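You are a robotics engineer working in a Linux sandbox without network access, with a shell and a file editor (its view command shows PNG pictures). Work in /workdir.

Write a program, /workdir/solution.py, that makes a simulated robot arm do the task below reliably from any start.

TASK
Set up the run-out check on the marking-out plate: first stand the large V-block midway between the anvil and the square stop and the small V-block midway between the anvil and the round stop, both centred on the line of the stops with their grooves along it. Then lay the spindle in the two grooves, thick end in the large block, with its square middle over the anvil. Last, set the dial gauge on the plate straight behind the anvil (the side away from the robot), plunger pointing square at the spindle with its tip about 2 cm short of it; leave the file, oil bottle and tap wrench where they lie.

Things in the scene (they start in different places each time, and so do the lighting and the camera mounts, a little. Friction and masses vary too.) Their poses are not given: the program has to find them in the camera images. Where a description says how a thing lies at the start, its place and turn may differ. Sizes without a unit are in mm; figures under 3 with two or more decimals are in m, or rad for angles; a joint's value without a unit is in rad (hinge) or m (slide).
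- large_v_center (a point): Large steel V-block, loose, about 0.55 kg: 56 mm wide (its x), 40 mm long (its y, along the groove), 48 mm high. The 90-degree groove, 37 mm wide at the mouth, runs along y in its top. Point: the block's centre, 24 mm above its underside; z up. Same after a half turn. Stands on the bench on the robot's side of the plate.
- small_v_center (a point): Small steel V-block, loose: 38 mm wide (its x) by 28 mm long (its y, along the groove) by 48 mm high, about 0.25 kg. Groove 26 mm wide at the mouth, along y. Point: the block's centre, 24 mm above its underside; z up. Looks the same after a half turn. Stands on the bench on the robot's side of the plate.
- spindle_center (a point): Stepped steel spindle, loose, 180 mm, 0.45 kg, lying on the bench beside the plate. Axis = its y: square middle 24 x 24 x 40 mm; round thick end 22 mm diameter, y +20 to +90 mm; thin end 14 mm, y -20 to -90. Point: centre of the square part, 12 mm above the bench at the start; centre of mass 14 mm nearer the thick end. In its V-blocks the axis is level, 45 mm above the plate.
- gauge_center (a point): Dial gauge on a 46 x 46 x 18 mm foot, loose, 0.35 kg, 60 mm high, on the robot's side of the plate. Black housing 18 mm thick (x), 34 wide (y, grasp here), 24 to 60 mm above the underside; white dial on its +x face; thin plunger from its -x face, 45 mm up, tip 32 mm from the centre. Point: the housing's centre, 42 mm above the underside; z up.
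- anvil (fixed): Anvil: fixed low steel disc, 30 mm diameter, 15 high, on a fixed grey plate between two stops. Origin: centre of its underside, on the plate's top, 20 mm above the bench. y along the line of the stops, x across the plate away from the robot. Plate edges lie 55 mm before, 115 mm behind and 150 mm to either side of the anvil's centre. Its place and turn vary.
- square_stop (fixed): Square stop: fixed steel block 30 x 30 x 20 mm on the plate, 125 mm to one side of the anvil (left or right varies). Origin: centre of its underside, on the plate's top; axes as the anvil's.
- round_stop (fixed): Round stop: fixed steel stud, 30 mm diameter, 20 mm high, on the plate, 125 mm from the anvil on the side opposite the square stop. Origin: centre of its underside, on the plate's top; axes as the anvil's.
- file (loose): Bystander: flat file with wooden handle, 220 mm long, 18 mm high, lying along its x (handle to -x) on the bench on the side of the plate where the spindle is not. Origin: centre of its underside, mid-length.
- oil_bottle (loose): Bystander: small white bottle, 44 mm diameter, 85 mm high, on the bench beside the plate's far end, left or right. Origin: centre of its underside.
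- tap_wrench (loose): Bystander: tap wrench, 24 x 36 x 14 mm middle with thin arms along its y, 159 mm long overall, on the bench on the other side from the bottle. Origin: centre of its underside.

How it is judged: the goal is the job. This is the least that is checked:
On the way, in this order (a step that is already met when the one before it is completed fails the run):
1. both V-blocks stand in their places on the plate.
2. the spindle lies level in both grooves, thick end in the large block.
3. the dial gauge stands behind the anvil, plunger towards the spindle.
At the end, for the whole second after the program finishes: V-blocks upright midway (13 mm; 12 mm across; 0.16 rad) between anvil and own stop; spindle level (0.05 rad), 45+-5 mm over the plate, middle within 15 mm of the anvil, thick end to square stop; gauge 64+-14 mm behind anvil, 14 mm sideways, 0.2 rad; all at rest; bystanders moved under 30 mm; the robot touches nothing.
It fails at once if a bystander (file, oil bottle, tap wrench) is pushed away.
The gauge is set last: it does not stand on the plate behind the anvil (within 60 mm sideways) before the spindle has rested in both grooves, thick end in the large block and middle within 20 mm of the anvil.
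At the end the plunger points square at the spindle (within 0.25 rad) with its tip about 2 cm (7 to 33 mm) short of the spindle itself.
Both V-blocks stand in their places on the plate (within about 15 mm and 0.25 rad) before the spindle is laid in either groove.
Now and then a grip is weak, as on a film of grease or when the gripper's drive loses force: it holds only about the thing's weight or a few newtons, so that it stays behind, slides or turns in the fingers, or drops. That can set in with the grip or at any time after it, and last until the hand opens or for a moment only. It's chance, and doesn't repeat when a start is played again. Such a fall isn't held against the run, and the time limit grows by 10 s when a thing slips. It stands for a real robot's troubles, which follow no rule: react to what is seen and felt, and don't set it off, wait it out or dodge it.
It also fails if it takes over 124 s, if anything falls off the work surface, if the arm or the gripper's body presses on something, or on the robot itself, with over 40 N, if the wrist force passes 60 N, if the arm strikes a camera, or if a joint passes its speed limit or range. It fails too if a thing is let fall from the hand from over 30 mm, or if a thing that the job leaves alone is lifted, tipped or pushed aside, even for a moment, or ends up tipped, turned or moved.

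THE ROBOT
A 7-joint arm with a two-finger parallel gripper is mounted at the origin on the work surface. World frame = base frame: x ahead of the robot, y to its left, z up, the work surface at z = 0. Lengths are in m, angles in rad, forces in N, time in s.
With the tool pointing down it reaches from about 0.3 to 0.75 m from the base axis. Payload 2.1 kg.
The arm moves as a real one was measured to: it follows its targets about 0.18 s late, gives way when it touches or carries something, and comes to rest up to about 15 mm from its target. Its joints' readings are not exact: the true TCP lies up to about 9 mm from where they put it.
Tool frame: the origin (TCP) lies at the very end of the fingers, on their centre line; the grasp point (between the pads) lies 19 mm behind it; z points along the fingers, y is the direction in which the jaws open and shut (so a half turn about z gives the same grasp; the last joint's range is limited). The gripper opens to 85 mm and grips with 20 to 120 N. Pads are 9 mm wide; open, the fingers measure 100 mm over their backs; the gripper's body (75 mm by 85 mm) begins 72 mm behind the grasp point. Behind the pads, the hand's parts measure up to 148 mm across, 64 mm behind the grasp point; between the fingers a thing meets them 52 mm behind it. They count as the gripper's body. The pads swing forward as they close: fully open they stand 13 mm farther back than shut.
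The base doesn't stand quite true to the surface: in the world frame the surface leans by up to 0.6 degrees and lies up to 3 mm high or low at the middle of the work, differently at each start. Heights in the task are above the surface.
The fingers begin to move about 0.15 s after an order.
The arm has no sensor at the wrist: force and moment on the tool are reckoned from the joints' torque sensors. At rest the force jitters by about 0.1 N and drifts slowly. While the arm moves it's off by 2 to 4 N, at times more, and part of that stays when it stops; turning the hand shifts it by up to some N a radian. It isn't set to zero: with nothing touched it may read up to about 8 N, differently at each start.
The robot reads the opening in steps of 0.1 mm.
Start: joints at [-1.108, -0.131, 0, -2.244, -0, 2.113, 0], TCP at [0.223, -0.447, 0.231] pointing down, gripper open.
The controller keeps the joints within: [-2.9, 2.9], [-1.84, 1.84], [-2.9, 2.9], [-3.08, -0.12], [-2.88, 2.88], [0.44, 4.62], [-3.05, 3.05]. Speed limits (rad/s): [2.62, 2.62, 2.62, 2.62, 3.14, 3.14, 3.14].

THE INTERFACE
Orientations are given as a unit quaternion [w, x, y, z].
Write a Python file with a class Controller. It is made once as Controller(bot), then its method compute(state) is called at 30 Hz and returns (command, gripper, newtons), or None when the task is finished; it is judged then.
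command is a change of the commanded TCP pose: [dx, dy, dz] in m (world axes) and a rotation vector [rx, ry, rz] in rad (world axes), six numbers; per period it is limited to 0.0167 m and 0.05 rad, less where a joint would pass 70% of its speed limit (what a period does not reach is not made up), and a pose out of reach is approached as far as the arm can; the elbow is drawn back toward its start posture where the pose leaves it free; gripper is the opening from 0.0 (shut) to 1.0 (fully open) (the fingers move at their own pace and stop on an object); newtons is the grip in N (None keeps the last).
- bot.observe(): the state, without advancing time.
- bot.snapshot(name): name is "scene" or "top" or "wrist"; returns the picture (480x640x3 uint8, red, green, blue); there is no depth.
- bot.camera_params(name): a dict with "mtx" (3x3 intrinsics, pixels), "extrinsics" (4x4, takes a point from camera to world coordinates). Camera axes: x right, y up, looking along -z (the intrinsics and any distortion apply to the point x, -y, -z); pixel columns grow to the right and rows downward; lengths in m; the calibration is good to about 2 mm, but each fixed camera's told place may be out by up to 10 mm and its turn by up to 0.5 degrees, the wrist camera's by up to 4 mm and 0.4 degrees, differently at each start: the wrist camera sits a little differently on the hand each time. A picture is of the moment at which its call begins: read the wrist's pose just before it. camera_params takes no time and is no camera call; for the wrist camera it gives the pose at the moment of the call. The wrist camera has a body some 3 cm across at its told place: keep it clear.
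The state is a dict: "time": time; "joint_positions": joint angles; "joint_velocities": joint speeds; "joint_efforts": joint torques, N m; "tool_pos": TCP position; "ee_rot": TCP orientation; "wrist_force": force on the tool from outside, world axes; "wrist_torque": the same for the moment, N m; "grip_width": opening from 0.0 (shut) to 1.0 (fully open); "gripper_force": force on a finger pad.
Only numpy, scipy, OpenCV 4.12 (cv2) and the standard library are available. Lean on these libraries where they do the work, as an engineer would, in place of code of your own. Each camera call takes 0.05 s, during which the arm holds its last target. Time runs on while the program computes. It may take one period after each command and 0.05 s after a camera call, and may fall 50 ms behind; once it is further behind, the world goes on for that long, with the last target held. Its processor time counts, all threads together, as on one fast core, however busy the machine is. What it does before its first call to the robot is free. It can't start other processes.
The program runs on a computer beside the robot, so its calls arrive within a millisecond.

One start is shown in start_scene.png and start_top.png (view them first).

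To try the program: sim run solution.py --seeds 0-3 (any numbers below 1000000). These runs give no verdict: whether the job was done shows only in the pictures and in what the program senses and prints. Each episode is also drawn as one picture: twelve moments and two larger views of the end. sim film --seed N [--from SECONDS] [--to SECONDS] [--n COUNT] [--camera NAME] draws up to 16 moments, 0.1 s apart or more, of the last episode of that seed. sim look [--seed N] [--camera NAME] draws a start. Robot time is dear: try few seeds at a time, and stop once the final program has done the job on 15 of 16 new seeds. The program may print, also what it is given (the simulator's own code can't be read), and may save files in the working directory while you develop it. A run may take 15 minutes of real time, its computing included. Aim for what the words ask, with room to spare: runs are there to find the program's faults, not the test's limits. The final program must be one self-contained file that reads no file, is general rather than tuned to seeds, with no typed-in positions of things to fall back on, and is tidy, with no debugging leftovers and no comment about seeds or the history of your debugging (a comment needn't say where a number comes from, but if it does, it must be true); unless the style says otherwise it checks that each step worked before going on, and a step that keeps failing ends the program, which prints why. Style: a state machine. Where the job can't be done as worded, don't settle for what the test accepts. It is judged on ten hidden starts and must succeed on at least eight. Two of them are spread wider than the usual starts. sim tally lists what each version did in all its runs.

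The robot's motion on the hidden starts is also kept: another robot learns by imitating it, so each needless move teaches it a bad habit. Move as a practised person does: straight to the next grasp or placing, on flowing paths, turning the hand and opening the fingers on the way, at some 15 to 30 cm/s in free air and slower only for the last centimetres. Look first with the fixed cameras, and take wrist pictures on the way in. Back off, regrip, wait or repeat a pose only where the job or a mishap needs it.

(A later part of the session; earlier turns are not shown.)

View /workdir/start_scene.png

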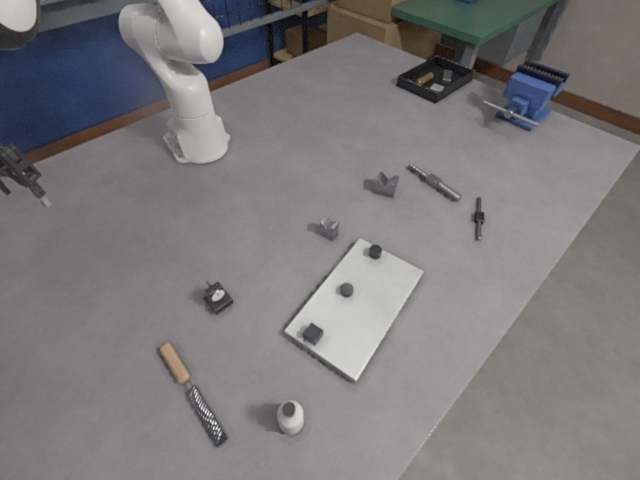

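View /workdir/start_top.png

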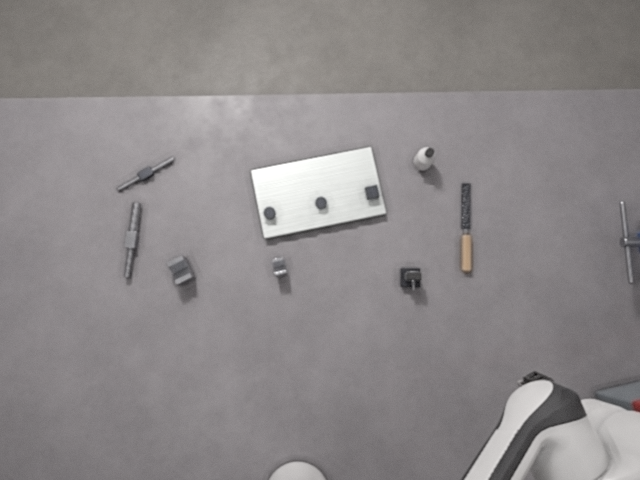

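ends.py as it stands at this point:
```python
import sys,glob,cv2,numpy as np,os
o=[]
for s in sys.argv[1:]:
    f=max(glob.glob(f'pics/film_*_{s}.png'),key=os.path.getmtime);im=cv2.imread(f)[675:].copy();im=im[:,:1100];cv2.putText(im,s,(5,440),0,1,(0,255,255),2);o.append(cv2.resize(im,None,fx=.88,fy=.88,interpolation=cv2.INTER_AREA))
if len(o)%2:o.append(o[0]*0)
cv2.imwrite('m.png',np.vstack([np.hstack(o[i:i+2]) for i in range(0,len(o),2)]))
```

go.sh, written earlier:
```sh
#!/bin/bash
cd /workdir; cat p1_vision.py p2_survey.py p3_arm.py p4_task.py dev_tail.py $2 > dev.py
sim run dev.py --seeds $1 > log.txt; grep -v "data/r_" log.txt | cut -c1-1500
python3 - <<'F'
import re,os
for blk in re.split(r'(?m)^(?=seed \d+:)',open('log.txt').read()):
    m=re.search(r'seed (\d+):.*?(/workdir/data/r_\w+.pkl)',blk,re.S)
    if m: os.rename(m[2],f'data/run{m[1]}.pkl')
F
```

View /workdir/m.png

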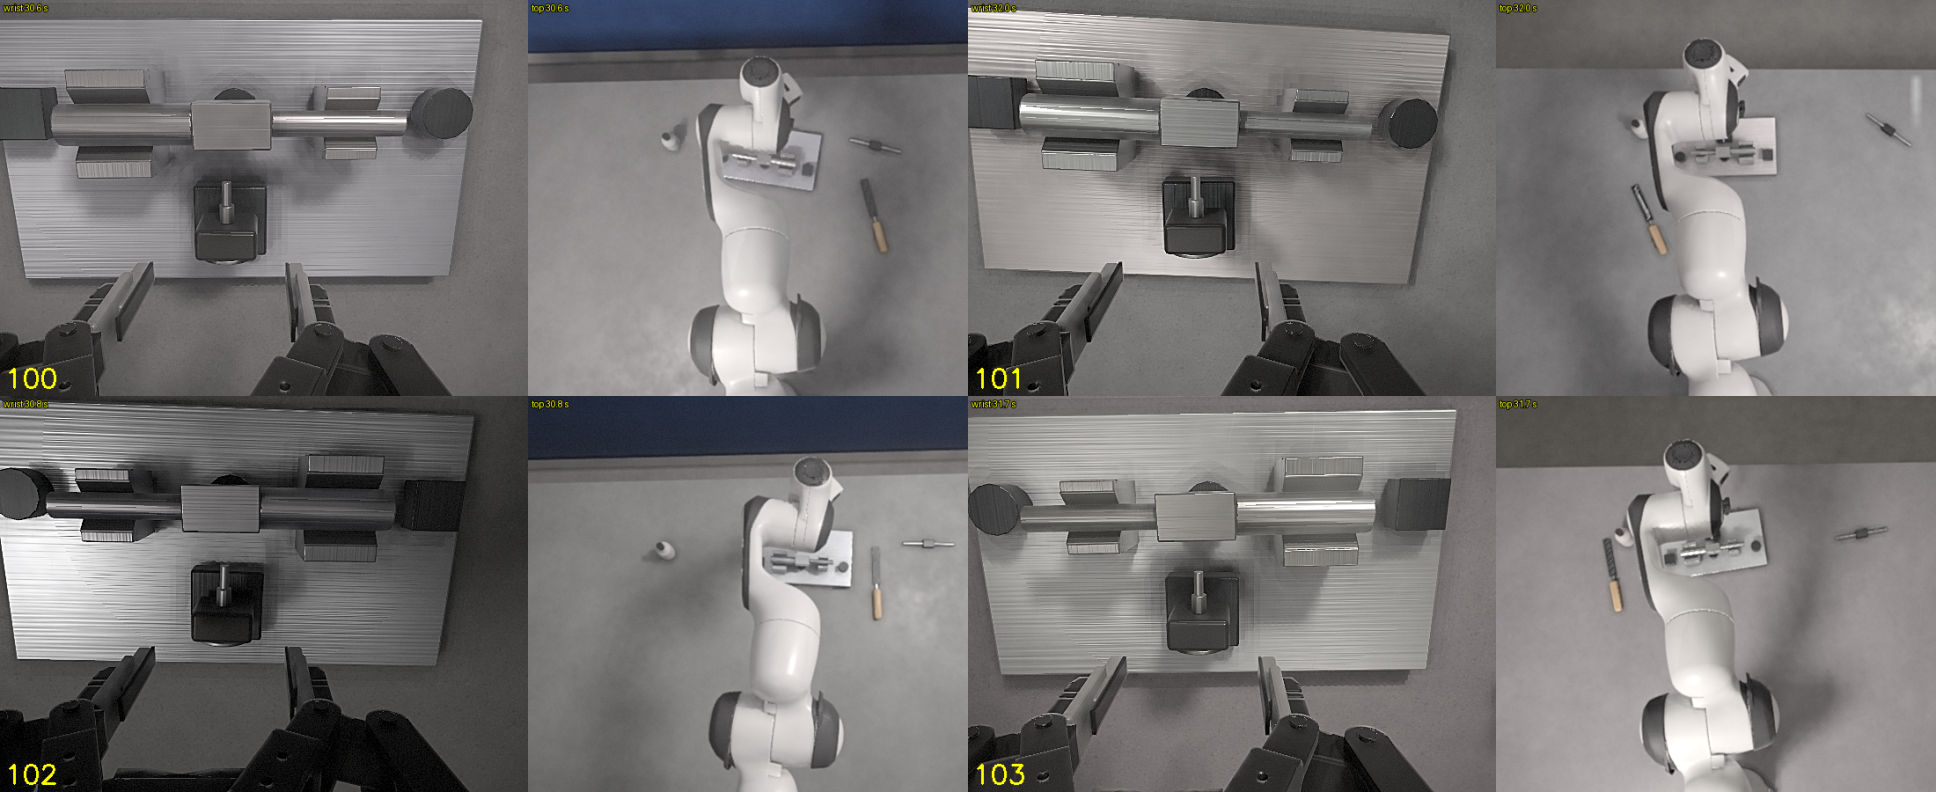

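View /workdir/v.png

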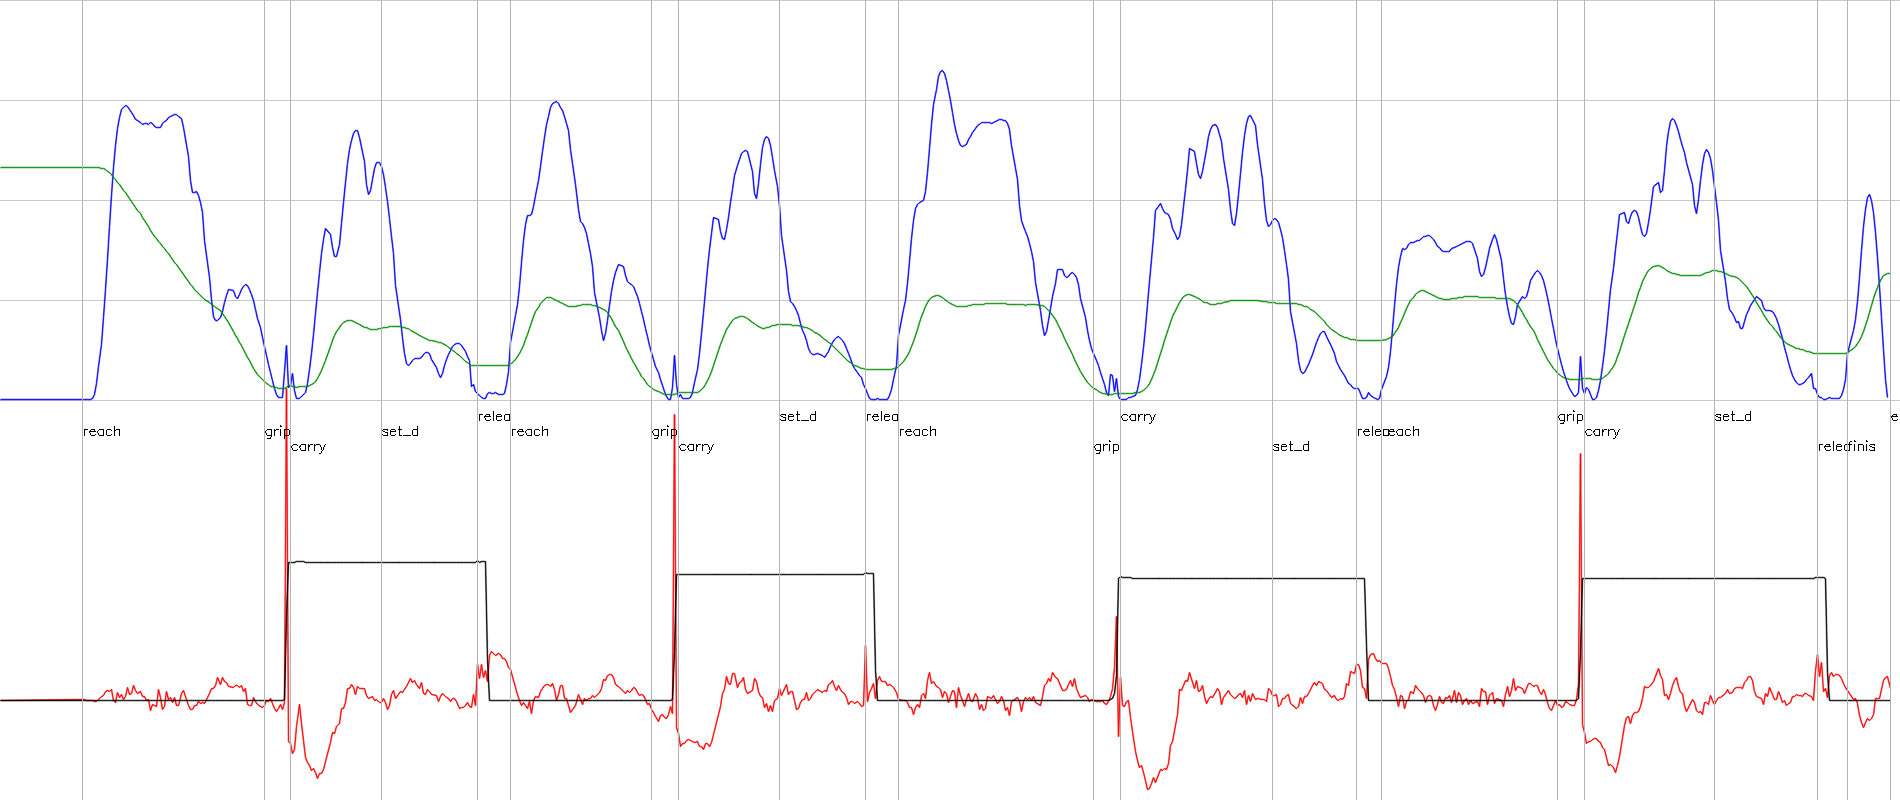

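```bash
cd /workdir; cat > drop2.py <<'EOF'

_Dev=Controller
class Controller(_Dev):
    def __init__(s,bot):
        super().__init__(bot)
        s.rng=np.random.default_rng(int(abs(bot.camera_params('top')['extrinsics'][0][3])*1e7))
        P=s.bench.parts;d=s.rng.choice([0,1,1,3]);w=s.rng.choice([i for i in range(4) if i!=d])
        s.todo={P[d]:('DROP',s.rng.uniform(.15,.9)),P[w]:('WEAK',s.rng.uniform(.05,.6))}; s.until=0; s.weak=False
    def compute(s,st):
        r=super().compute(st)
        if r is None: return r
        if s.state.__name__ in('carry','set_down') and s.part in s.todo:
            tot=norm((s.put_pose()-s.taken_from)[:2,3]);d=norm((s.arm.tool-s.taken_from)[:2,3])
            if d>s.todo[s.part][1]*tot*.95:
                k,f=s.todo.pop(s.part);print('[%s %s %.2f @%.1f]'%(k,s.part.name,f,st['time']),end=' ')
                if k=='DROP': s.until=st['time']+.13; s.w=s.plan.width+.004
                else: s.weak=True
        if r[1]>0: s.weak=False
        if st['time']<s.until: return r[0],s.w/.085,r[2]
        return r[0],r[1],20 if s.weak else r[2]
EOF
./go.sh 104-107 drop2.py; python3 ends.py 104 105 106 107; sim tally | tail -3
```

View /workdir/m.png

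```text
seed 104: ran (54.08 s, 2.41 s of it while the program computed)
  peaks (forces smoothed over 0.04 s; joint_speed as a share of its limit): {'wrist_N': 13.17, 'joint_speed': 0.52}
    survey@0.0 reach:la0@1.8 grip@5.3 carry@5.8 set_down@7.9 release@9.3 reach:sm0@9.8 grip@12.8 carry@13.2 [DROP small V-block 0.60 @14.9] recover@15.3 reach:sm14@17.5 grip@19.7 carry@20.1 set_down*@21.6 release@22.8 reach:sm0@23.2 grip@26.0 carry@26.4 set_down*@29.1 release@30.5 reach:sm0@30.9 grip@33.6 carry@34.0 set_down@36.1 release@37.6 reach:sp0@38.1 grip@40.9 carry@41.4 set_down@43.5 release@44.9 reach:di0@45.3 grip@48.1 carry@48.5 [WEAK dial gauge 0.15 @49.6] set_down@50.1 release@51.6 finish@52.1 The run-out check is set up.
    end@52.8 
    large V-block True 1 [ -0.8 -62.5  24.7] 0.003; small V-block True 4 [-1.2 59.  22.7] -3.106; spindle True 1 [-0.4 -1.6 43.1] -3.139; dial gauge True 1 [64.   0.4 40.6] 0.013; 
seed 105: ran (67.13 s, 11.38 s of it while the program computed)
  peaks (forces smoothed over 0.04 s; joint_speed as a share of its limit): {'wrist_N': 12.17, 'joint_speed': 0.42}
    survey@0.0 reach:la0@1.7 grip@5.5 carry@5.9 [WEAK large V-block 0.58 @7.0] set_down@7.1 release@8.3 reach:sm0@8.8 grip@11.1 carry@11.6 [DROP small V-block 0.17 @12.5] recover@12.9 reach:sm16@16.6 grip@19.2 recover@19.7 reach:sm15@23.7 recover@25.9 reach:sm16@29.7 grip@32.2 recover@32.7 reach:sm15@36.8 recover@39.0 reach:la0@42.9 grip@44.7 carry@45.2 set_down@45.6 release@47.1 reach:sm0@47.6 recover@49.1 reach:sm0@52.6 grip@55.1 recover@55.6 reach:sm0@58.9 grip@61.6 recover@62.8 Giving up: the small V-block is not in its place after 8 tries.
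    choose@65.8 
    large V-block True 2 [ 2.9 59.6 22.6] -0.017; small V-block False 9 [  0.3 103.9  19.5] -1.575; spindle False 0 [-144.1 -449.1  -11.9] -1.581; dial gauge False 0 [-218.1 -247.2   17.6] -0.12; 
seed 106: ran (41.86 s, 3.14 s of it while the program computed)
  peaks (forces smoothed over 0.04 s; joint_speed as a share of its limit): {'wrist_N': 10.34, 'joint_speed': 0.52}
    survey@0.0 reach:la0@1.8 grip@6.0 carry@6.4 set_down@8.3 release@9.4 reach:sm0@9.9 grip@11.8 carry@12.2 [DROP small V-block 0.28 @13.2] set_down@13.6 recover@13.7 reach:sm0@15.7 grip@17.4 carry@17.8 set_down@18.5 release@19.8 reach:sp0@20.3 grip@23.0 carry@23.5 recover@24.0 reach:sp0@26.6 grip@28.3 carry@28.7 [WEAK spindle 0.13 @29.8] set_down@30.5 release@31.8 reach:di0@32.3 grip@35.3 carry@35.8 set_down@37.8 release@39.4 finish@39.9 The run-out check is set up.
    end@40.6 
    large V-block True 1 [ -3.8 -64.2  20.2] 3.135; small V-block True 2 [ 1.8 61.8 21.6] -3.115; spindle True 2 [ 0.4 -0.4 46.6] 3.107; dial gauge True 1 [67.6 -0.7 39.5] -0.025; 
seed 107: ran (35.39 s, 2.56 s of it while the program computed)
  peaks (forces smoothed over 0.04 s; joint_speed as a share of its limit): {'wrist_N': 11.32, 'joint_speed': 0.45}
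    survey@0.0 reach:la0@1.8 grip@4.9 carry@5.3 [DROP large V-block 0.34 @6.4] set_down@6.8 recover@6.8 reach:la0@9.1 grip@10.8 carry@11.2 set_down@12.2 release@13.4 reach:sm0@14.0 grip@16.2 carry@16.5 [WEAK small V-block 0.48 @17.8] set_down@18.0 release@19.3 reach:sp0@19.9 grip@22.5 carry@22.9 set_down@25.3 release@26.6 reach:di0@27.0 grip@29.3 carry@29.7 set_down@31.3 release@32.9 finish@33.4 The run-out check is set up.
    end@34.1 
    large V-block True 2 [  0.3 -60.   26. ] 3.13; small V-block True 1 [-2.7 61.8 25.4] -0.006; spindle True 1 [-0.4  0.6 46.3] -3.104; dial gauge True 1 [62.2  1.6 39.1] 0.042; 
seed 104 drawn, picture: /workdir/pics/film_56_104.png
seed 105 drawn, picture: /workdir/pics/film_56_105.png
seed 106 drawn, picture: /workdir/pics/film_56_106.png
seed 107 drawn, picture: /workdir/pics/film_56_107.png
4 run
version 8, dev.py: 4 runs, on seeds 100-103; peak wrist force 11 N, highest fall 0 mm, largest shift of a thing to be left alone 0 mm
version 9, dev.py: 4 runs, on seeds 104-107; peak wrist force 13 N, highest fall 42 mm, largest shift of a thing to be left alone 0 mm
The program as it stands hasn't run.
```

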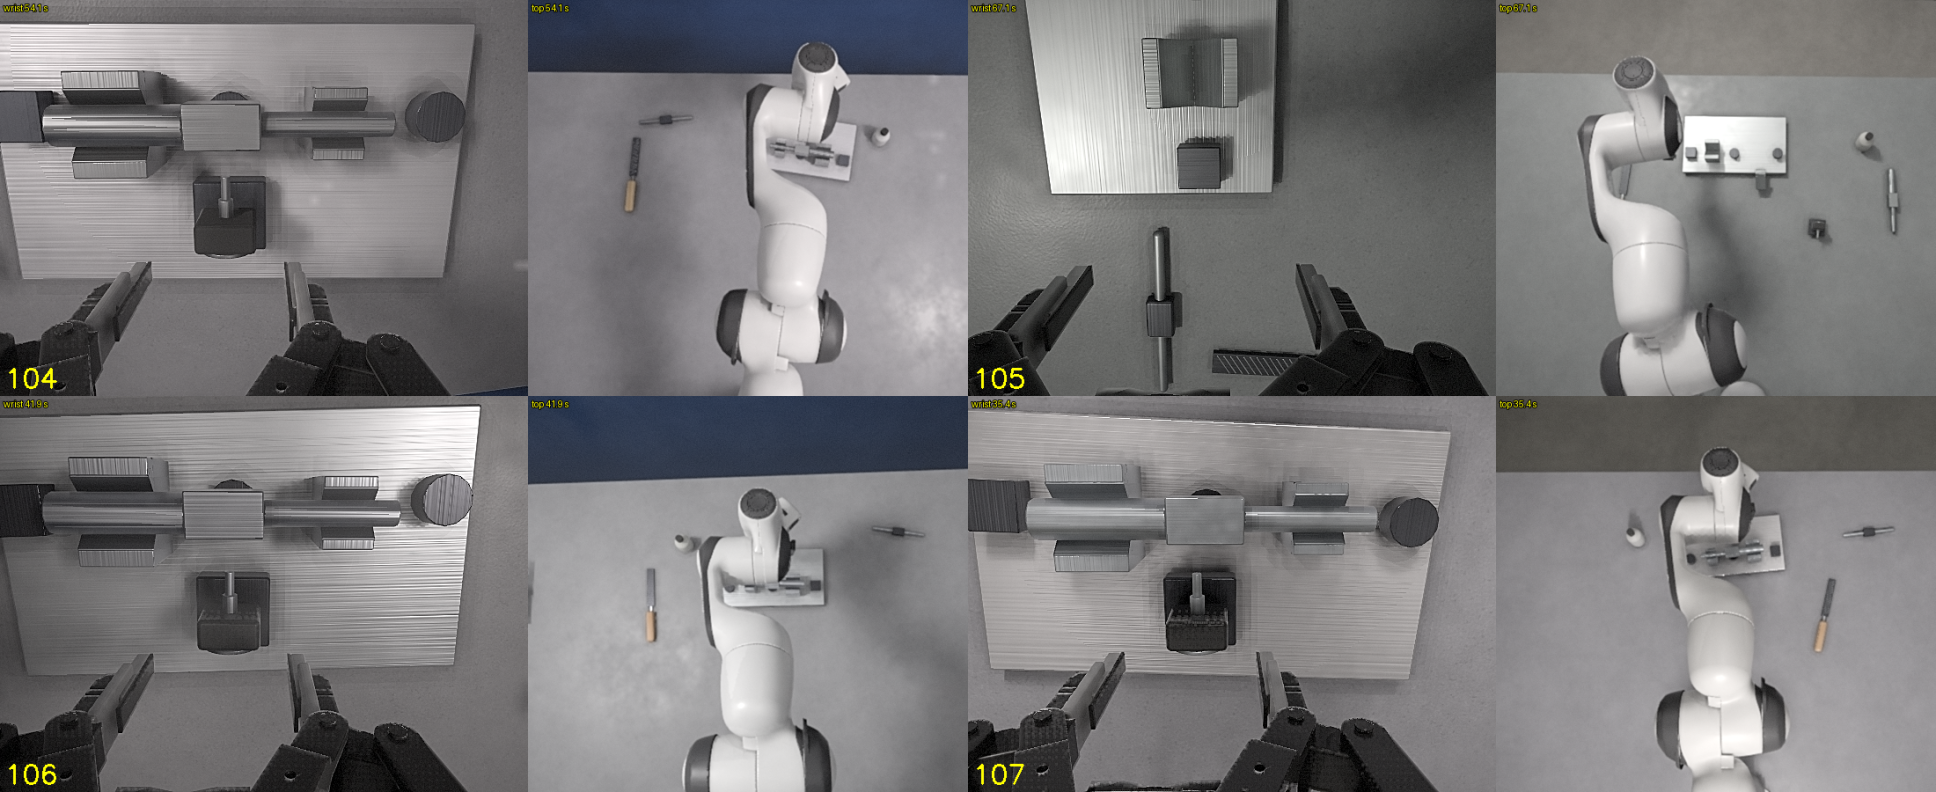

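```bash
cd /workdir; cp data/run105.pkl data/drop105.pkl; cp data/run104.pkl data/drop104.pkl;cp data/run106.pkl data/drop106.pkl;cp data/run107.pkl data/drop107.pkl; python3 show.py 105 n 12 40 | cut -c1-120; python3 show.py 105 p 12 27; python3 show.py 106 l 23.3 24.3
```

View /workdir/m.png

```text
12.12 load 13 S 0.76 0.76 0.74 [ -2.8   0.1 -10.3] yaw -0.125 up 0.00 tool [468.8 -54.6  45.3] [0.0, 0.0, 0.8, 0.0]
12.68 load 14 S 0.77 0.77 0.78 [ -3.   -0.1 -11. ] yaw -0.074 up 0.01 tool [560.5 -44.   80.3] [0.0, 0.0, 0.8, 0.0]
14.06 hunt 15 S 0.41 [610.2 -47.5  22. ] yaw -3.096 up 1.57 tool [602.5 -35.9 162.2] [0.0, 0.0, 0.8, 0.0]
15.84 part 16 G 0.82 [ 494.3 -216.6   42.2] yaw -0.098 up 0.00 tool [604.3 -36.4 271.4] [0.0, 0.0, 0.8, 0.0]
15.84 hunt 16 S 0.58 [687.4  90.2  41.3] yaw -1.557 up 1.57 tool [604.3 -36.4 271.4] [0.0, 0.14, 0.8, 0.0]
17.54 part 17 S 0.47 [683.3  91.5  41.3] yaw -1.521 up 1.57 tool [634.5   6.4 210.6] [0.0, 0.42, 0.8, 0.0]
17.89 part 18 S 0.43 [690.9  93.   41.3] yaw -1.538 up 1.57 tool [654.1  34.2 175.1] [0.0, 0.42, 0.8, 0.0]
18.24 part 19 S 0.44 [688.6  93.6  41.3] yaw -1.533 up 1.57 tool [671.5  68.1 133.7] [0.0, 0.42, 0.8, 0.0]
18.62 part 20 S 0.49 [693.   94.9  41.3] yaw -1.547 up 1.57 tool [683.3  92.   94.7] [0.0, 0.72, 0.8, 0.0]
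18.98 part 21 S 0.48 [689.4  94.9  41.3] yaw -1.541 up 1.57 tool [685.1  93.1  65.7] [0.0, 0.8, 0.8, 0.0]
21.06 part 22 L 0.78 [703.6  92.4  48.8] yaw 0.064 up 0.00 tool [689.   94.1 162.4] [0.0, 0.8, 0.8, 0.0]
21.06 hunt 22 S 0.54 [701.4 126.3  41. ] yaw 0.064 up 1.57 tool [689.   94.1 162.4] [0.0, 0.8, 0.8, 0.0]
23.00 part 23 L 0.79 [704.9  88.4  48.7] yaw 0.064 up 0.00 tool [689.8  94.5 271.2] [0.0, 0.8, 0.8, 0.0]
23.00 hunt 23 S 0.55 [695.8 122.   41.2] yaw -3.092 up 1.57 tool [689.8  94.5 271.2] [0.0, 0.07, 0.8, 0.0]
23.73 part 24 S 0.61 [695.7 122.   41.2] yaw -3.094 up 1.57 tool [689.7  94.3 270. ] [0.0, 0.15, 0.8, 0.0]
24.11 part 25 S 0.61 [695.6 121.9  41.2] yaw -3.091 up 1.57 tool [689.3  94.3 268.9] [0.0, 0.25, 0.8, 0.0]
24.46 part 26 S 0.56 [695.1 123.6  41.2] yaw -3.071 up 1.57 tool [691.2  97.6 245.9] [0.0, 0.35, 0.8, 0.0]
24.84 part 27 S 0.38 [695.  125.2  41.2] yaw -3.109 up 1.57 tool [693.2 109.8 198.5] [0.0, 0.35, 0.8, 0.0]
25.19 part 28 S 0.32 [701.2 134.6  41.2] yaw -3.119 up 1.57 tool [694.1 114.8 158.9] [0.0, 0.35, 0.8, 0.0]
25.57 part 29 S 0.38 [699.3 129.   41.2] yaw -3.137 up 1.57 tool [694.8 122.7 114.4] [0.0, 0.35, 0.8, 0.0]
25.93 part 30 S 0.24 [705.  130.9  41.2] yaw -3.131 up 1.57 tool [694.9 125.9  81.9] [0.0, 0.35, 0.8, 0.0]
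27.01 part 31 L 0.78 [704.6  93.2  48.2] yaw 0.074 up 0.00 tool [694.7 121.9 163.5] [0.0, 0.35, 0.8, 0.0]
27.01 hunt 31 S 0.39 [669.6  31.9  40.8] yaw 1.534 up 1.57 tool [694.7 121.9 163.5] [0.0, 0.35, 0.8, 0.0]
28.94 part 32 L 0.75 [706.5  89.1  48. ] yaw 0.061 up 0.00 tool [695.7 123.  271.1] [0.0, 0.35, 0.8, 0.0]
28.94 hunt 32 S 0.56 [692.8  82.6  42.4] yaw -1.535 up 1.57 tool [695.7 123.  271.1] [0.0, 0.14, 0.8, 0.0]
29.67 part 33 S 0.55 [692.9  85.1  42.4] yaw -1.536 up 1.57 tool [695.6 122.8 270.1] [0.0, 0.36, 0.8, 0.0]
30.02 part 34 S 0.62 [692.6  84.8  42.4] yaw -1.521 up 1.57 tool [695.2 122.9 269.4] [0.0, 0.39, 0.8, 0.0]
30.38 part 35 S 0.56 [692.4  86.   42.4] yaw -1.518 up 1.57 tool [695.  120.2 249.5] [0.0, 0.38, 0.8, 0.0]
30.73 part 36 S 0.54 [691.4  87.5  42.4] yaw -1.534 up 1.57 tool [693.4 110.5 210.9] [0.0, 0.39, 0.8, 0.0]
31.11 part 37 S 0.46 [682.6  87.7  42.4] yaw -1.499 up 1.57 tool [695.1  99.3 160.4] [0.0, 0.69, 0.8, 0.0]
31.46 part 38 S 0.45 [692.1  89.6  42.4] yaw -1.518 up 1.57 tool [692.   91.1 121.9] [0.0, 0.8, 0.8, 0.0]
31.84 part 39 S 0.46 [692.6  91.3  42.4] yaw -1.490 up 1.57 tool [684.5  86.5  84.5] [0.0, 0.8, 0.8, 0.0]
34.09 part 40 L 0.83 [703.2  90.6  50. ] yaw 0.112 up 0.00 tool [692.6  92.5 162.6] [0.0, 0.8, 0.8, 0.0]
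34.09 hunt 40 S 0.39 [695.2 153.2  41.1] yaw -2.913 up 1.57 tool [692.6  92.5 162.6] [0.0, 0.8, 0.8, 0.0]
36.09 part 41 L 0.79 [704.6  86.6  49.6] yaw 0.102 up 0.00 tool [692.8  91.8 271.2] [0.0, 0.8, 0.8, 0.0]
36.09 hunt 41 S 0.60 [695.5 119.8  41.4] yaw -3.062 up 1.57 tool [692.8  91.8 271.2] [0.0, 0.07, 0.8, 0.0]
36.80 part 42 S 0.59 [695.4 119.9  41.4] yaw -3.052 up 1.57 tool [692.7  91.6 270. ] [0.0, 0.19, 0.8, 0.0]
37.17 part 43 S 0.61 [695.3 120.   41.4] yaw -3.051 up 1.57 tool [692.2  91.5 269. ] [0.0, 0.31, 0.8, 0.0]
37.52 part 44 S 0.54 [695.  121.3  41.4] yaw -3.048 up 1.57 tool [693.3  93.9 246.5] [0.0, 0.38, 0.8, 0.0]
37.88 part 45 S 0.39 [694.7 123.8  41.4] yaw -3.081 up 1.57 tool [695.2 101.7 202. ] [0.0, 0.38, 0.8, 0.0]
38.23 part 46 S 0.32 [700.6 131.6  41.4] yaw -3.080 up 1.57 tool [695.3 110.2 161.4] [0.0, 0.38, 0.8, 0.0]
38.58 part 47 S 0.35 [698.5 113.4  41.4] yaw -2.997 up 1.57 tool [695.2 118.3 119.6] [0.0, 0.38, 0.8, 0.0]
38.96 part 48 S 0.27 [694.7 131.3  41.4] yaw -3.046 up 1.57 tool [695.1 122.8  81.6] [0.0, 0.38, 0.8, 0.0]
23.32 grip [ 578.1 -211.9    5.2] lead [ 576.6 -212.     4.5] trim [-2.6 -0.6  1.3] F [-2.9 -2.8  0.8] push -0.4 w 33.2 g 0 cpu 0
23.36 grip [ 578.1 -211.8    5.2] lead [ 576.6 -212.     4.5] trim [-2.7 -0.6  1.3] F [-2.9 -2.6  0.7] push -0.5 w 28.2 g 0 cpu 0
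23.39 grip [ 578.2 -211.6    5.2] lead [ 576.6 -212.     4.5] trim [-2.7 -0.6  1.3] F [-6.4 -7.6  7.3] push 6.1 w 23.3 g 11 cpu 0
23.43 grip [ 578.4 -211.8    5.8] lead [ 576.6 -212.     4.5] trim [-2.7 -0.6  1.3] F [-2.4 -2.9 -2.7] push -3.8 w 21.3 g 61 cpu 0
23.46 carry [ 578.3 -211.7    5.7] lead [ 576.6 -212.    10.5] trim [-2.8 -0.6  1.2] F [-2.2 -2.7 -1.8] push -2.8 w 21.3 g 61 cpu 3
23.49 carry [ 578.2 -211.7    5.6] lead [ 576.6 -212.    16.5] trim [-2.9 -0.6  1.2] F [-2.8 -2.7 -0.1] push -1.2 w 21.3 g 61 cpu 0
23.52 carry [ 578.2 -211.7    5.6] lead [ 576.6 -212.    22.5] trim [-3.  -0.6  1.1] F [-2.5 -2.9  0.4] push -0.7 w 21.3 g 61 cpu 0
23.56 carry [ 578.2 -211.7    5.6] lead [ 576.6 -212.    28.5] trim [-3.1 -0.6  1. ] F [-2.4 -2.7  1. ] push -0.1 w 21.3 g 61 cpu 2
23.59 carry [ 578.2 -211.7    5.7] lead [ 576.6 -212.    34.5] trim [-3.2 -0.6  1. ] F [-1.9 -3.5  1.3] push 0.3 w 21.3 g 61 cpu 0
23.62 carry [ 578.4 -211.8    5.8] lead [ 576.6 -212.    40.5] trim [-3.3 -0.7  0.9] F [-2.4 -3.1 -1.8] push -2.8 w 21.3 g 61 cpu 0
23.66 carry [ 578.4 -211.8    5.9] lead [ 576.6 -212.    46.5] trim [-3.4 -0.7  0.8] F [-2.2 -3.2 -1.9] push -2.9 w 21.3 g 61 cpu 2
23.69 carry [ 578.5 -211.8    6. ] lead [ 576.6 -212.    52.5] trim [-3.5 -0.7  0.8] F [-2.8 -2.8 -4.1] push -5.0 w 21.3 g 60 cpu 0
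23.73 carry [ 578.5 -211.8    6.3] lead [ 576.6 -212.    58.5] trim [-3.6 -0.7  0.7] F [-2.4 -2.7 -4.5] push -5.4 w 21.3 g 60 cpu 0
23.76 carry [ 578.5 -211.8    6.7] lead [ 576.6 -212.    64.5] trim [-3.7 -0.7  0.6] F [-2.3 -2.6 -5. ] push -5.9 w 21.3 g 59 cpu 0
23.79 carry [ 578.4 -211.8    7.5] lead [ 576.6 -212.    70.6] trim [-3.8 -0.7  0.6] F [-2.3 -3.  -5. ] push -5.8 w 21.3 g 59 cpu 0
23.82 carry [ 578.2 -211.7    8.8] lead [ 576.6 -212.    76.6] trim [-3.8 -0.7  0.5] F [-2.  -2.7 -5.4] push -6.1 w 21.1 g 59 cpu 2
23.86 carry [ 577.8 -211.6   10.7] lead [ 576.6 -212.    82.6] trim [-3.9 -0.7  0.5] F [-1.9 -3.4 -5.9] push -6.6 w 21.1 g 59 cpu 0
23.89 carry [ 577.4 -211.5   13.3] lead [ 576.6 -212.    88.6] trim [-4.  -0.8  0.5] F [-2.3 -3.3 -6.1] push -6.8 w 20.8 g 59 cpu 1
23.93 carry [ 576.9 -211.3   16.7] lead [ 576.6 -212.    94.6] trim [-4.  -0.8  0.6] F [-2.8 -2.2 -7. ] push -7.7 w 20.6 g 59 cpu 0
23.96 carry [ 576.5 -211.2   20.8] lead [ 576.6 -212.   100.6] trim [-4.  -0.8  0.7] F [-2.7 -1.9 -6.9] push -7.5 w 20.2 g 59 cpu 2
23.99 carry [ 576.2 -211.2   25.7] lead [ 576.6 -212.   100.6] trim [-4.  -0.9  0.8] F [-2.2 -1.7 -5.8] push -6.4 w 19.4 g 59 cpu 2
24.02 recover [ 576.2 -211.8   31.5] lead [ 576.6 -212.    73.5] trim [-3.9 -0.9  0.9] F [-3.6 -2.8 -2.7] push -3.3 w 14.2 g 0 cpu 1
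24.06 recover [ 576.6 -212.7   38.5] lead [ 576.6 -212.    79.5] trim [-3.9 -0.9  0.9] F [-3.2 -3.3 -1.4] push -2.1 w 6.2 g 0 cpu 0
24.09 recover [ 577.1 -213.    46.2] lead [ 576.6 -212.    85.5] trim [-4.  -0.8  0.8] F [-3.3 -2.9 -1.1] push -1.7 w 0.7 g 0 cpu 2
24.12 recover [ 577.4 -213.1   54. ] lead [ 572.6 -211.3   90. ] trim [-4.  -0.7  0.7] F [-2.3 -2.5 -0.3] push -0.5 w 0.1 g 0 cpu 2
24.16 recover [ 577.7 -213.2   61.5] lead [ 568.7 -210.7   90. ] trim [-4.1 -0.7  0.4] F [-3.3 -3.   0.3] push 1.2 w 0.0 g 0 cpu 0
24.19 recover [ 577.8 -213.3   68. ] lead [ 564.7 -210.    90. ] trim [-4.1 -0.6  0.2] F [-2.9 -2.  -0.2] push 1.6 w 0.0 g 0 cpu 0
24.23 recover [ 577.7 -213.3   73.3] lead [ 563.7 -209.8   90. ] trim [-4.2 -0.5 -0.2] F [-2.4 -2.5  0.5] push 2.4 w 0.0 g 0 cpu 0
24.26 recover [ 577.7 -213.3   77.2] lead [ 563.7 -209.8   90. ] trim [-4.2 -0.5 -0.7] F [-2.9 -2.3  0.4] push 2.7 w 0.0 g 0 cpu 0
24.29 recover [ 577.5 -213.2   79.7] lead [ 563.7 -209.8   90. ] trim [-4.3 -0.4 -1.3] F [-2.  -2.7  0.7] push 3.4 w 1.4 g 0 cpu 2
```

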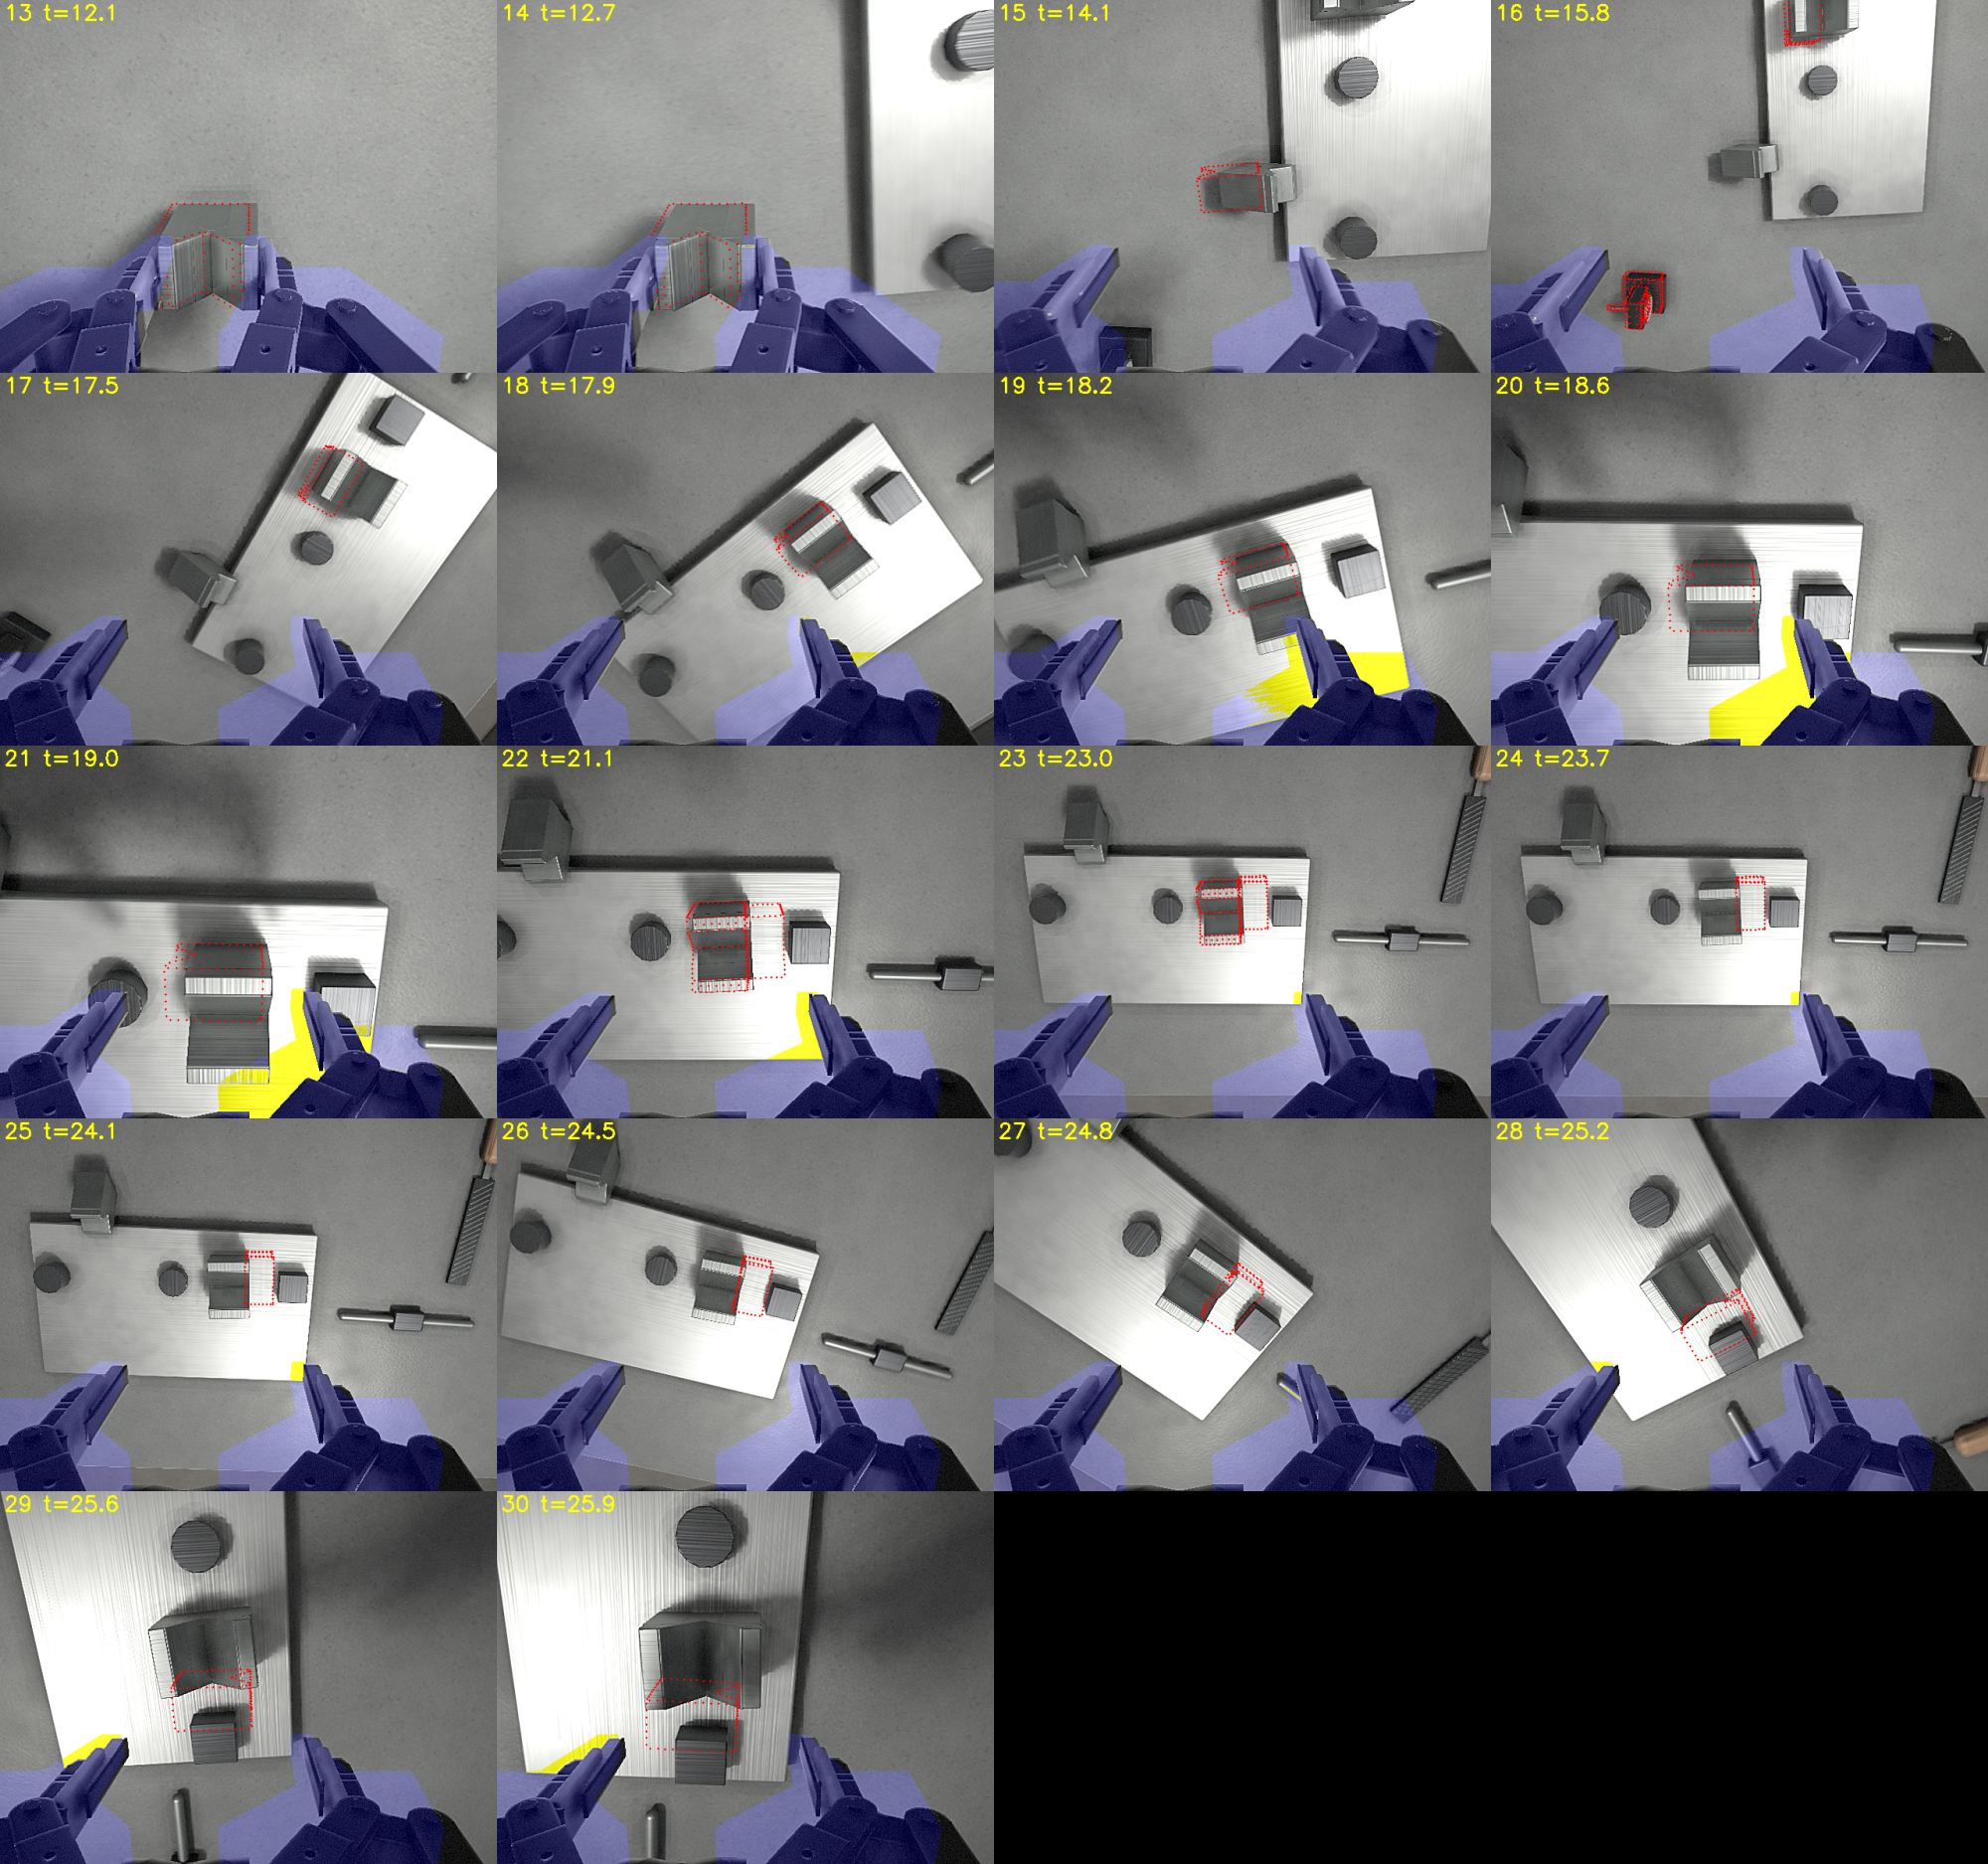

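```bash
cd /workdir; python3 show.py 106 n 20 31 | cut -c1-130; python3 show.py 106 p 21.5 29.5; python3 - <<'EOF'
import pickle
for f in ('run100','run101','run102','run103','run104','run106','run107'):
    log,_,_=pickle.load(open(f'data/{f}.pkl','rb'))
    print(f,[(b['part'][:2],round(b['st']['grip_width']*85,1),round(b['st']['tool_pos'][2]*1e3,1)) for a,b in zip(log,log[1:]) if a['state']=='grip' and b['state']!='grip'])
EOF
```

View /workdir/m.png

```text
20.34 part 24 S 0.74 [605.4  72.3  44.4] yaw -3.119 up 0.00 tool [605.6  72.7  36.9] [0.0, 0.8, 0.17, 0.0]
21.62 part 25 P 1.01 [ 564.6 -215.1    9. ] yaw -1.711 up 0.00 tool [ 584.4 -126.9   99. ] [0.0, 0.8, 0.45, 0.0]
21.98 part 26 P 1.20 [ 563.7 -212.6   10.4] yaw -1.708 up 0.00 tool [ 581.6 -188.9   95.8] [0.0, 0.8, 0.48, 0.0]
22.36 part 27 P 1.21 [ 563.2 -212.2   10.1] yaw -1.704 up 0.00 tool [ 578.5 -217.8   82.8] [0.0, 0.8, 0.63, 0.0]
22.71 part 28 P 1.06 [ 563.7 -210.2   10.5] yaw -1.707 up 0.00 tool [ 578.  -215.6   38.5] [0.0, 0.8, 0.49, 0.0]
24.82 part 29 P 0.53 [ 559.3 -210.2    6.8] yaw -1.748 up 0.00 tool [ 564.5 -208.5   88.4] [0.0, 0.8, 0.49, 0.0]
25.81 part 30 L 0.67 [599.3 -53.7  43. ] yaw 3.131 up 0.00 tool [ 563.  -210.   164.6] [0.0, 0.8, 0.49, 0.0]
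25.81 hunt 30 P 1.42 [ 563.8 -190.6   13.9] yaw -1.739 up 0.00 tool [ 563.  -210.   164.6] [0.0, 0.8, 0.29, 0.0]
26.62 part 31 P 1.42 [ 564.2 -190.5   12.6] yaw -1.739 up 0.00 tool [ 561.8 -209.8  160.4] [0.0, 0.8, 0.46, 0.0]
26.98 part 32 P 1.44 [ 564.3 -190.2   11.8] yaw -1.740 up 0.00 tool [ 563.6 -210.4  155.4] [0.0, 0.8, 0.61, 0.0]
27.36 part 33 P 1.36 [ 564.9 -188.5   11.9] yaw -1.739 up 0.00 tool [ 574.4 -199.   102.1] [0.0, 0.8, 0.67, 0.0]
27.71 part 34 P 1.17 [ 565.4 -187.    11. ] yaw -1.741 up 0.00 tool [ 578.3 -193.7   63.5] [0.0, 0.8, 0.68, 0.0]
29.26 load 35 P 0.60 0.60 0.58 [-12.    0.4  -4.7] yaw -1.739 up 0.00 tool [ 577.8 -189.7   32. ] [0.0, 0.8, 0.68, 0.0]
29.81 load 36 P 0.66 0.66 0.63 [-12.    0.4  -5.1] yaw -1.973 up 0.01 tool [ 581.4 -161.9  101.1] [0.0, 0.8, 0.68, 0.0]
29.81 plate 36 p2 0.71 [598.8   8.2  20.7] yaw -0.000 up 0.00 tool [ 581.4 -161.9  101.1] [0.0, 0.8, 0.68, 0.0]
30.36 load 37 P 0.62 0.62 0.61 [-12.5   0.2  -6.1] yaw -2.586 up 0.00 tool [591.2 -78.2  93.4] [0.0, 0.8, 0.68, 0.0]
30.36 plate 37 p2 0.45 [600.7   8.7  21.1] yaw 0.007 up 0.00 tool [591.2 -78.2  93.4] [0.0, 0.8, 0.68, 0.0]
30.91 load 38 P 0.67 0.67 0.62 [-13.   -0.   -7.3] yaw -3.114 up 0.00 tool [597.  -10.2  93.2] [0.0, 0.8, 0.68, 0.0]
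30.91 plate 38 p2 0.41 [602.6   8.7  20.5] yaw -0.001 up 0.00 tool [597.  -10.2  93.2] [0.0, 0.8, 0.68, 0.0]
run100 [('la', 54.0, np.float64(12.4)), ('sm', 36.4, np.float64(11.5)), ('sp', 21.4, np.float64(5.6)), ('di', 32.2, np.float64(26.2))]
run101 [('la', 54.0, np.float64(14.4)), ('sm', 36.4, np.float64(7.4)), ('sp', 21.4, np.float64(6.8)), ('di', 32.4, np.float64(21.6))]
run102 [('la', 54.0, np.float64(11.3)), ('sm', 36.4, np.float64(7.3)), ('sp', 21.4, np.float64(5.7)), ('di', 32.5, np.float64(22.8))]
run103 [('la', 53.9, np.float64(13.9)), ('sm', 36.3, np.float64(11.6)), ('sp', 21.4, np.float64(4.3)), ('di', 32.2, np.float64(24.7))]
run104 [('la', 54.0, np.float64(13.0)), ('sm', 36.4, np.float64(12.7)), ('sm', 35.6, np.float64(5.7)), ('sm', 36.0, np.float64(7.6)), ('sm', 36.4, np.float64(10.1)), ('sp', 21.4, np.float64(4.7)), ('di', 32.2, np.float64(26.8))]
run106 [('la', 54.0, np.float64(17.5)), ('sm', 36.4, np.float64(11.1)), ('sm', 36.1, np.float64(35.8)), ('sp', 21.3, np.float64(5.7)), ('sp', 21.3, np.float64(5.9)), ('di', 32.4, np.float64(22.5))]
run107 [('la', 53.9, np.float64(14.5)), ('la', 54.0, np.float64(15.1)), ('sm', 36.3, np.float64(11.2)), ('sp', 21.3, np.float64(6.3)), ('di', 32.4, np.float64(25.3))]
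```

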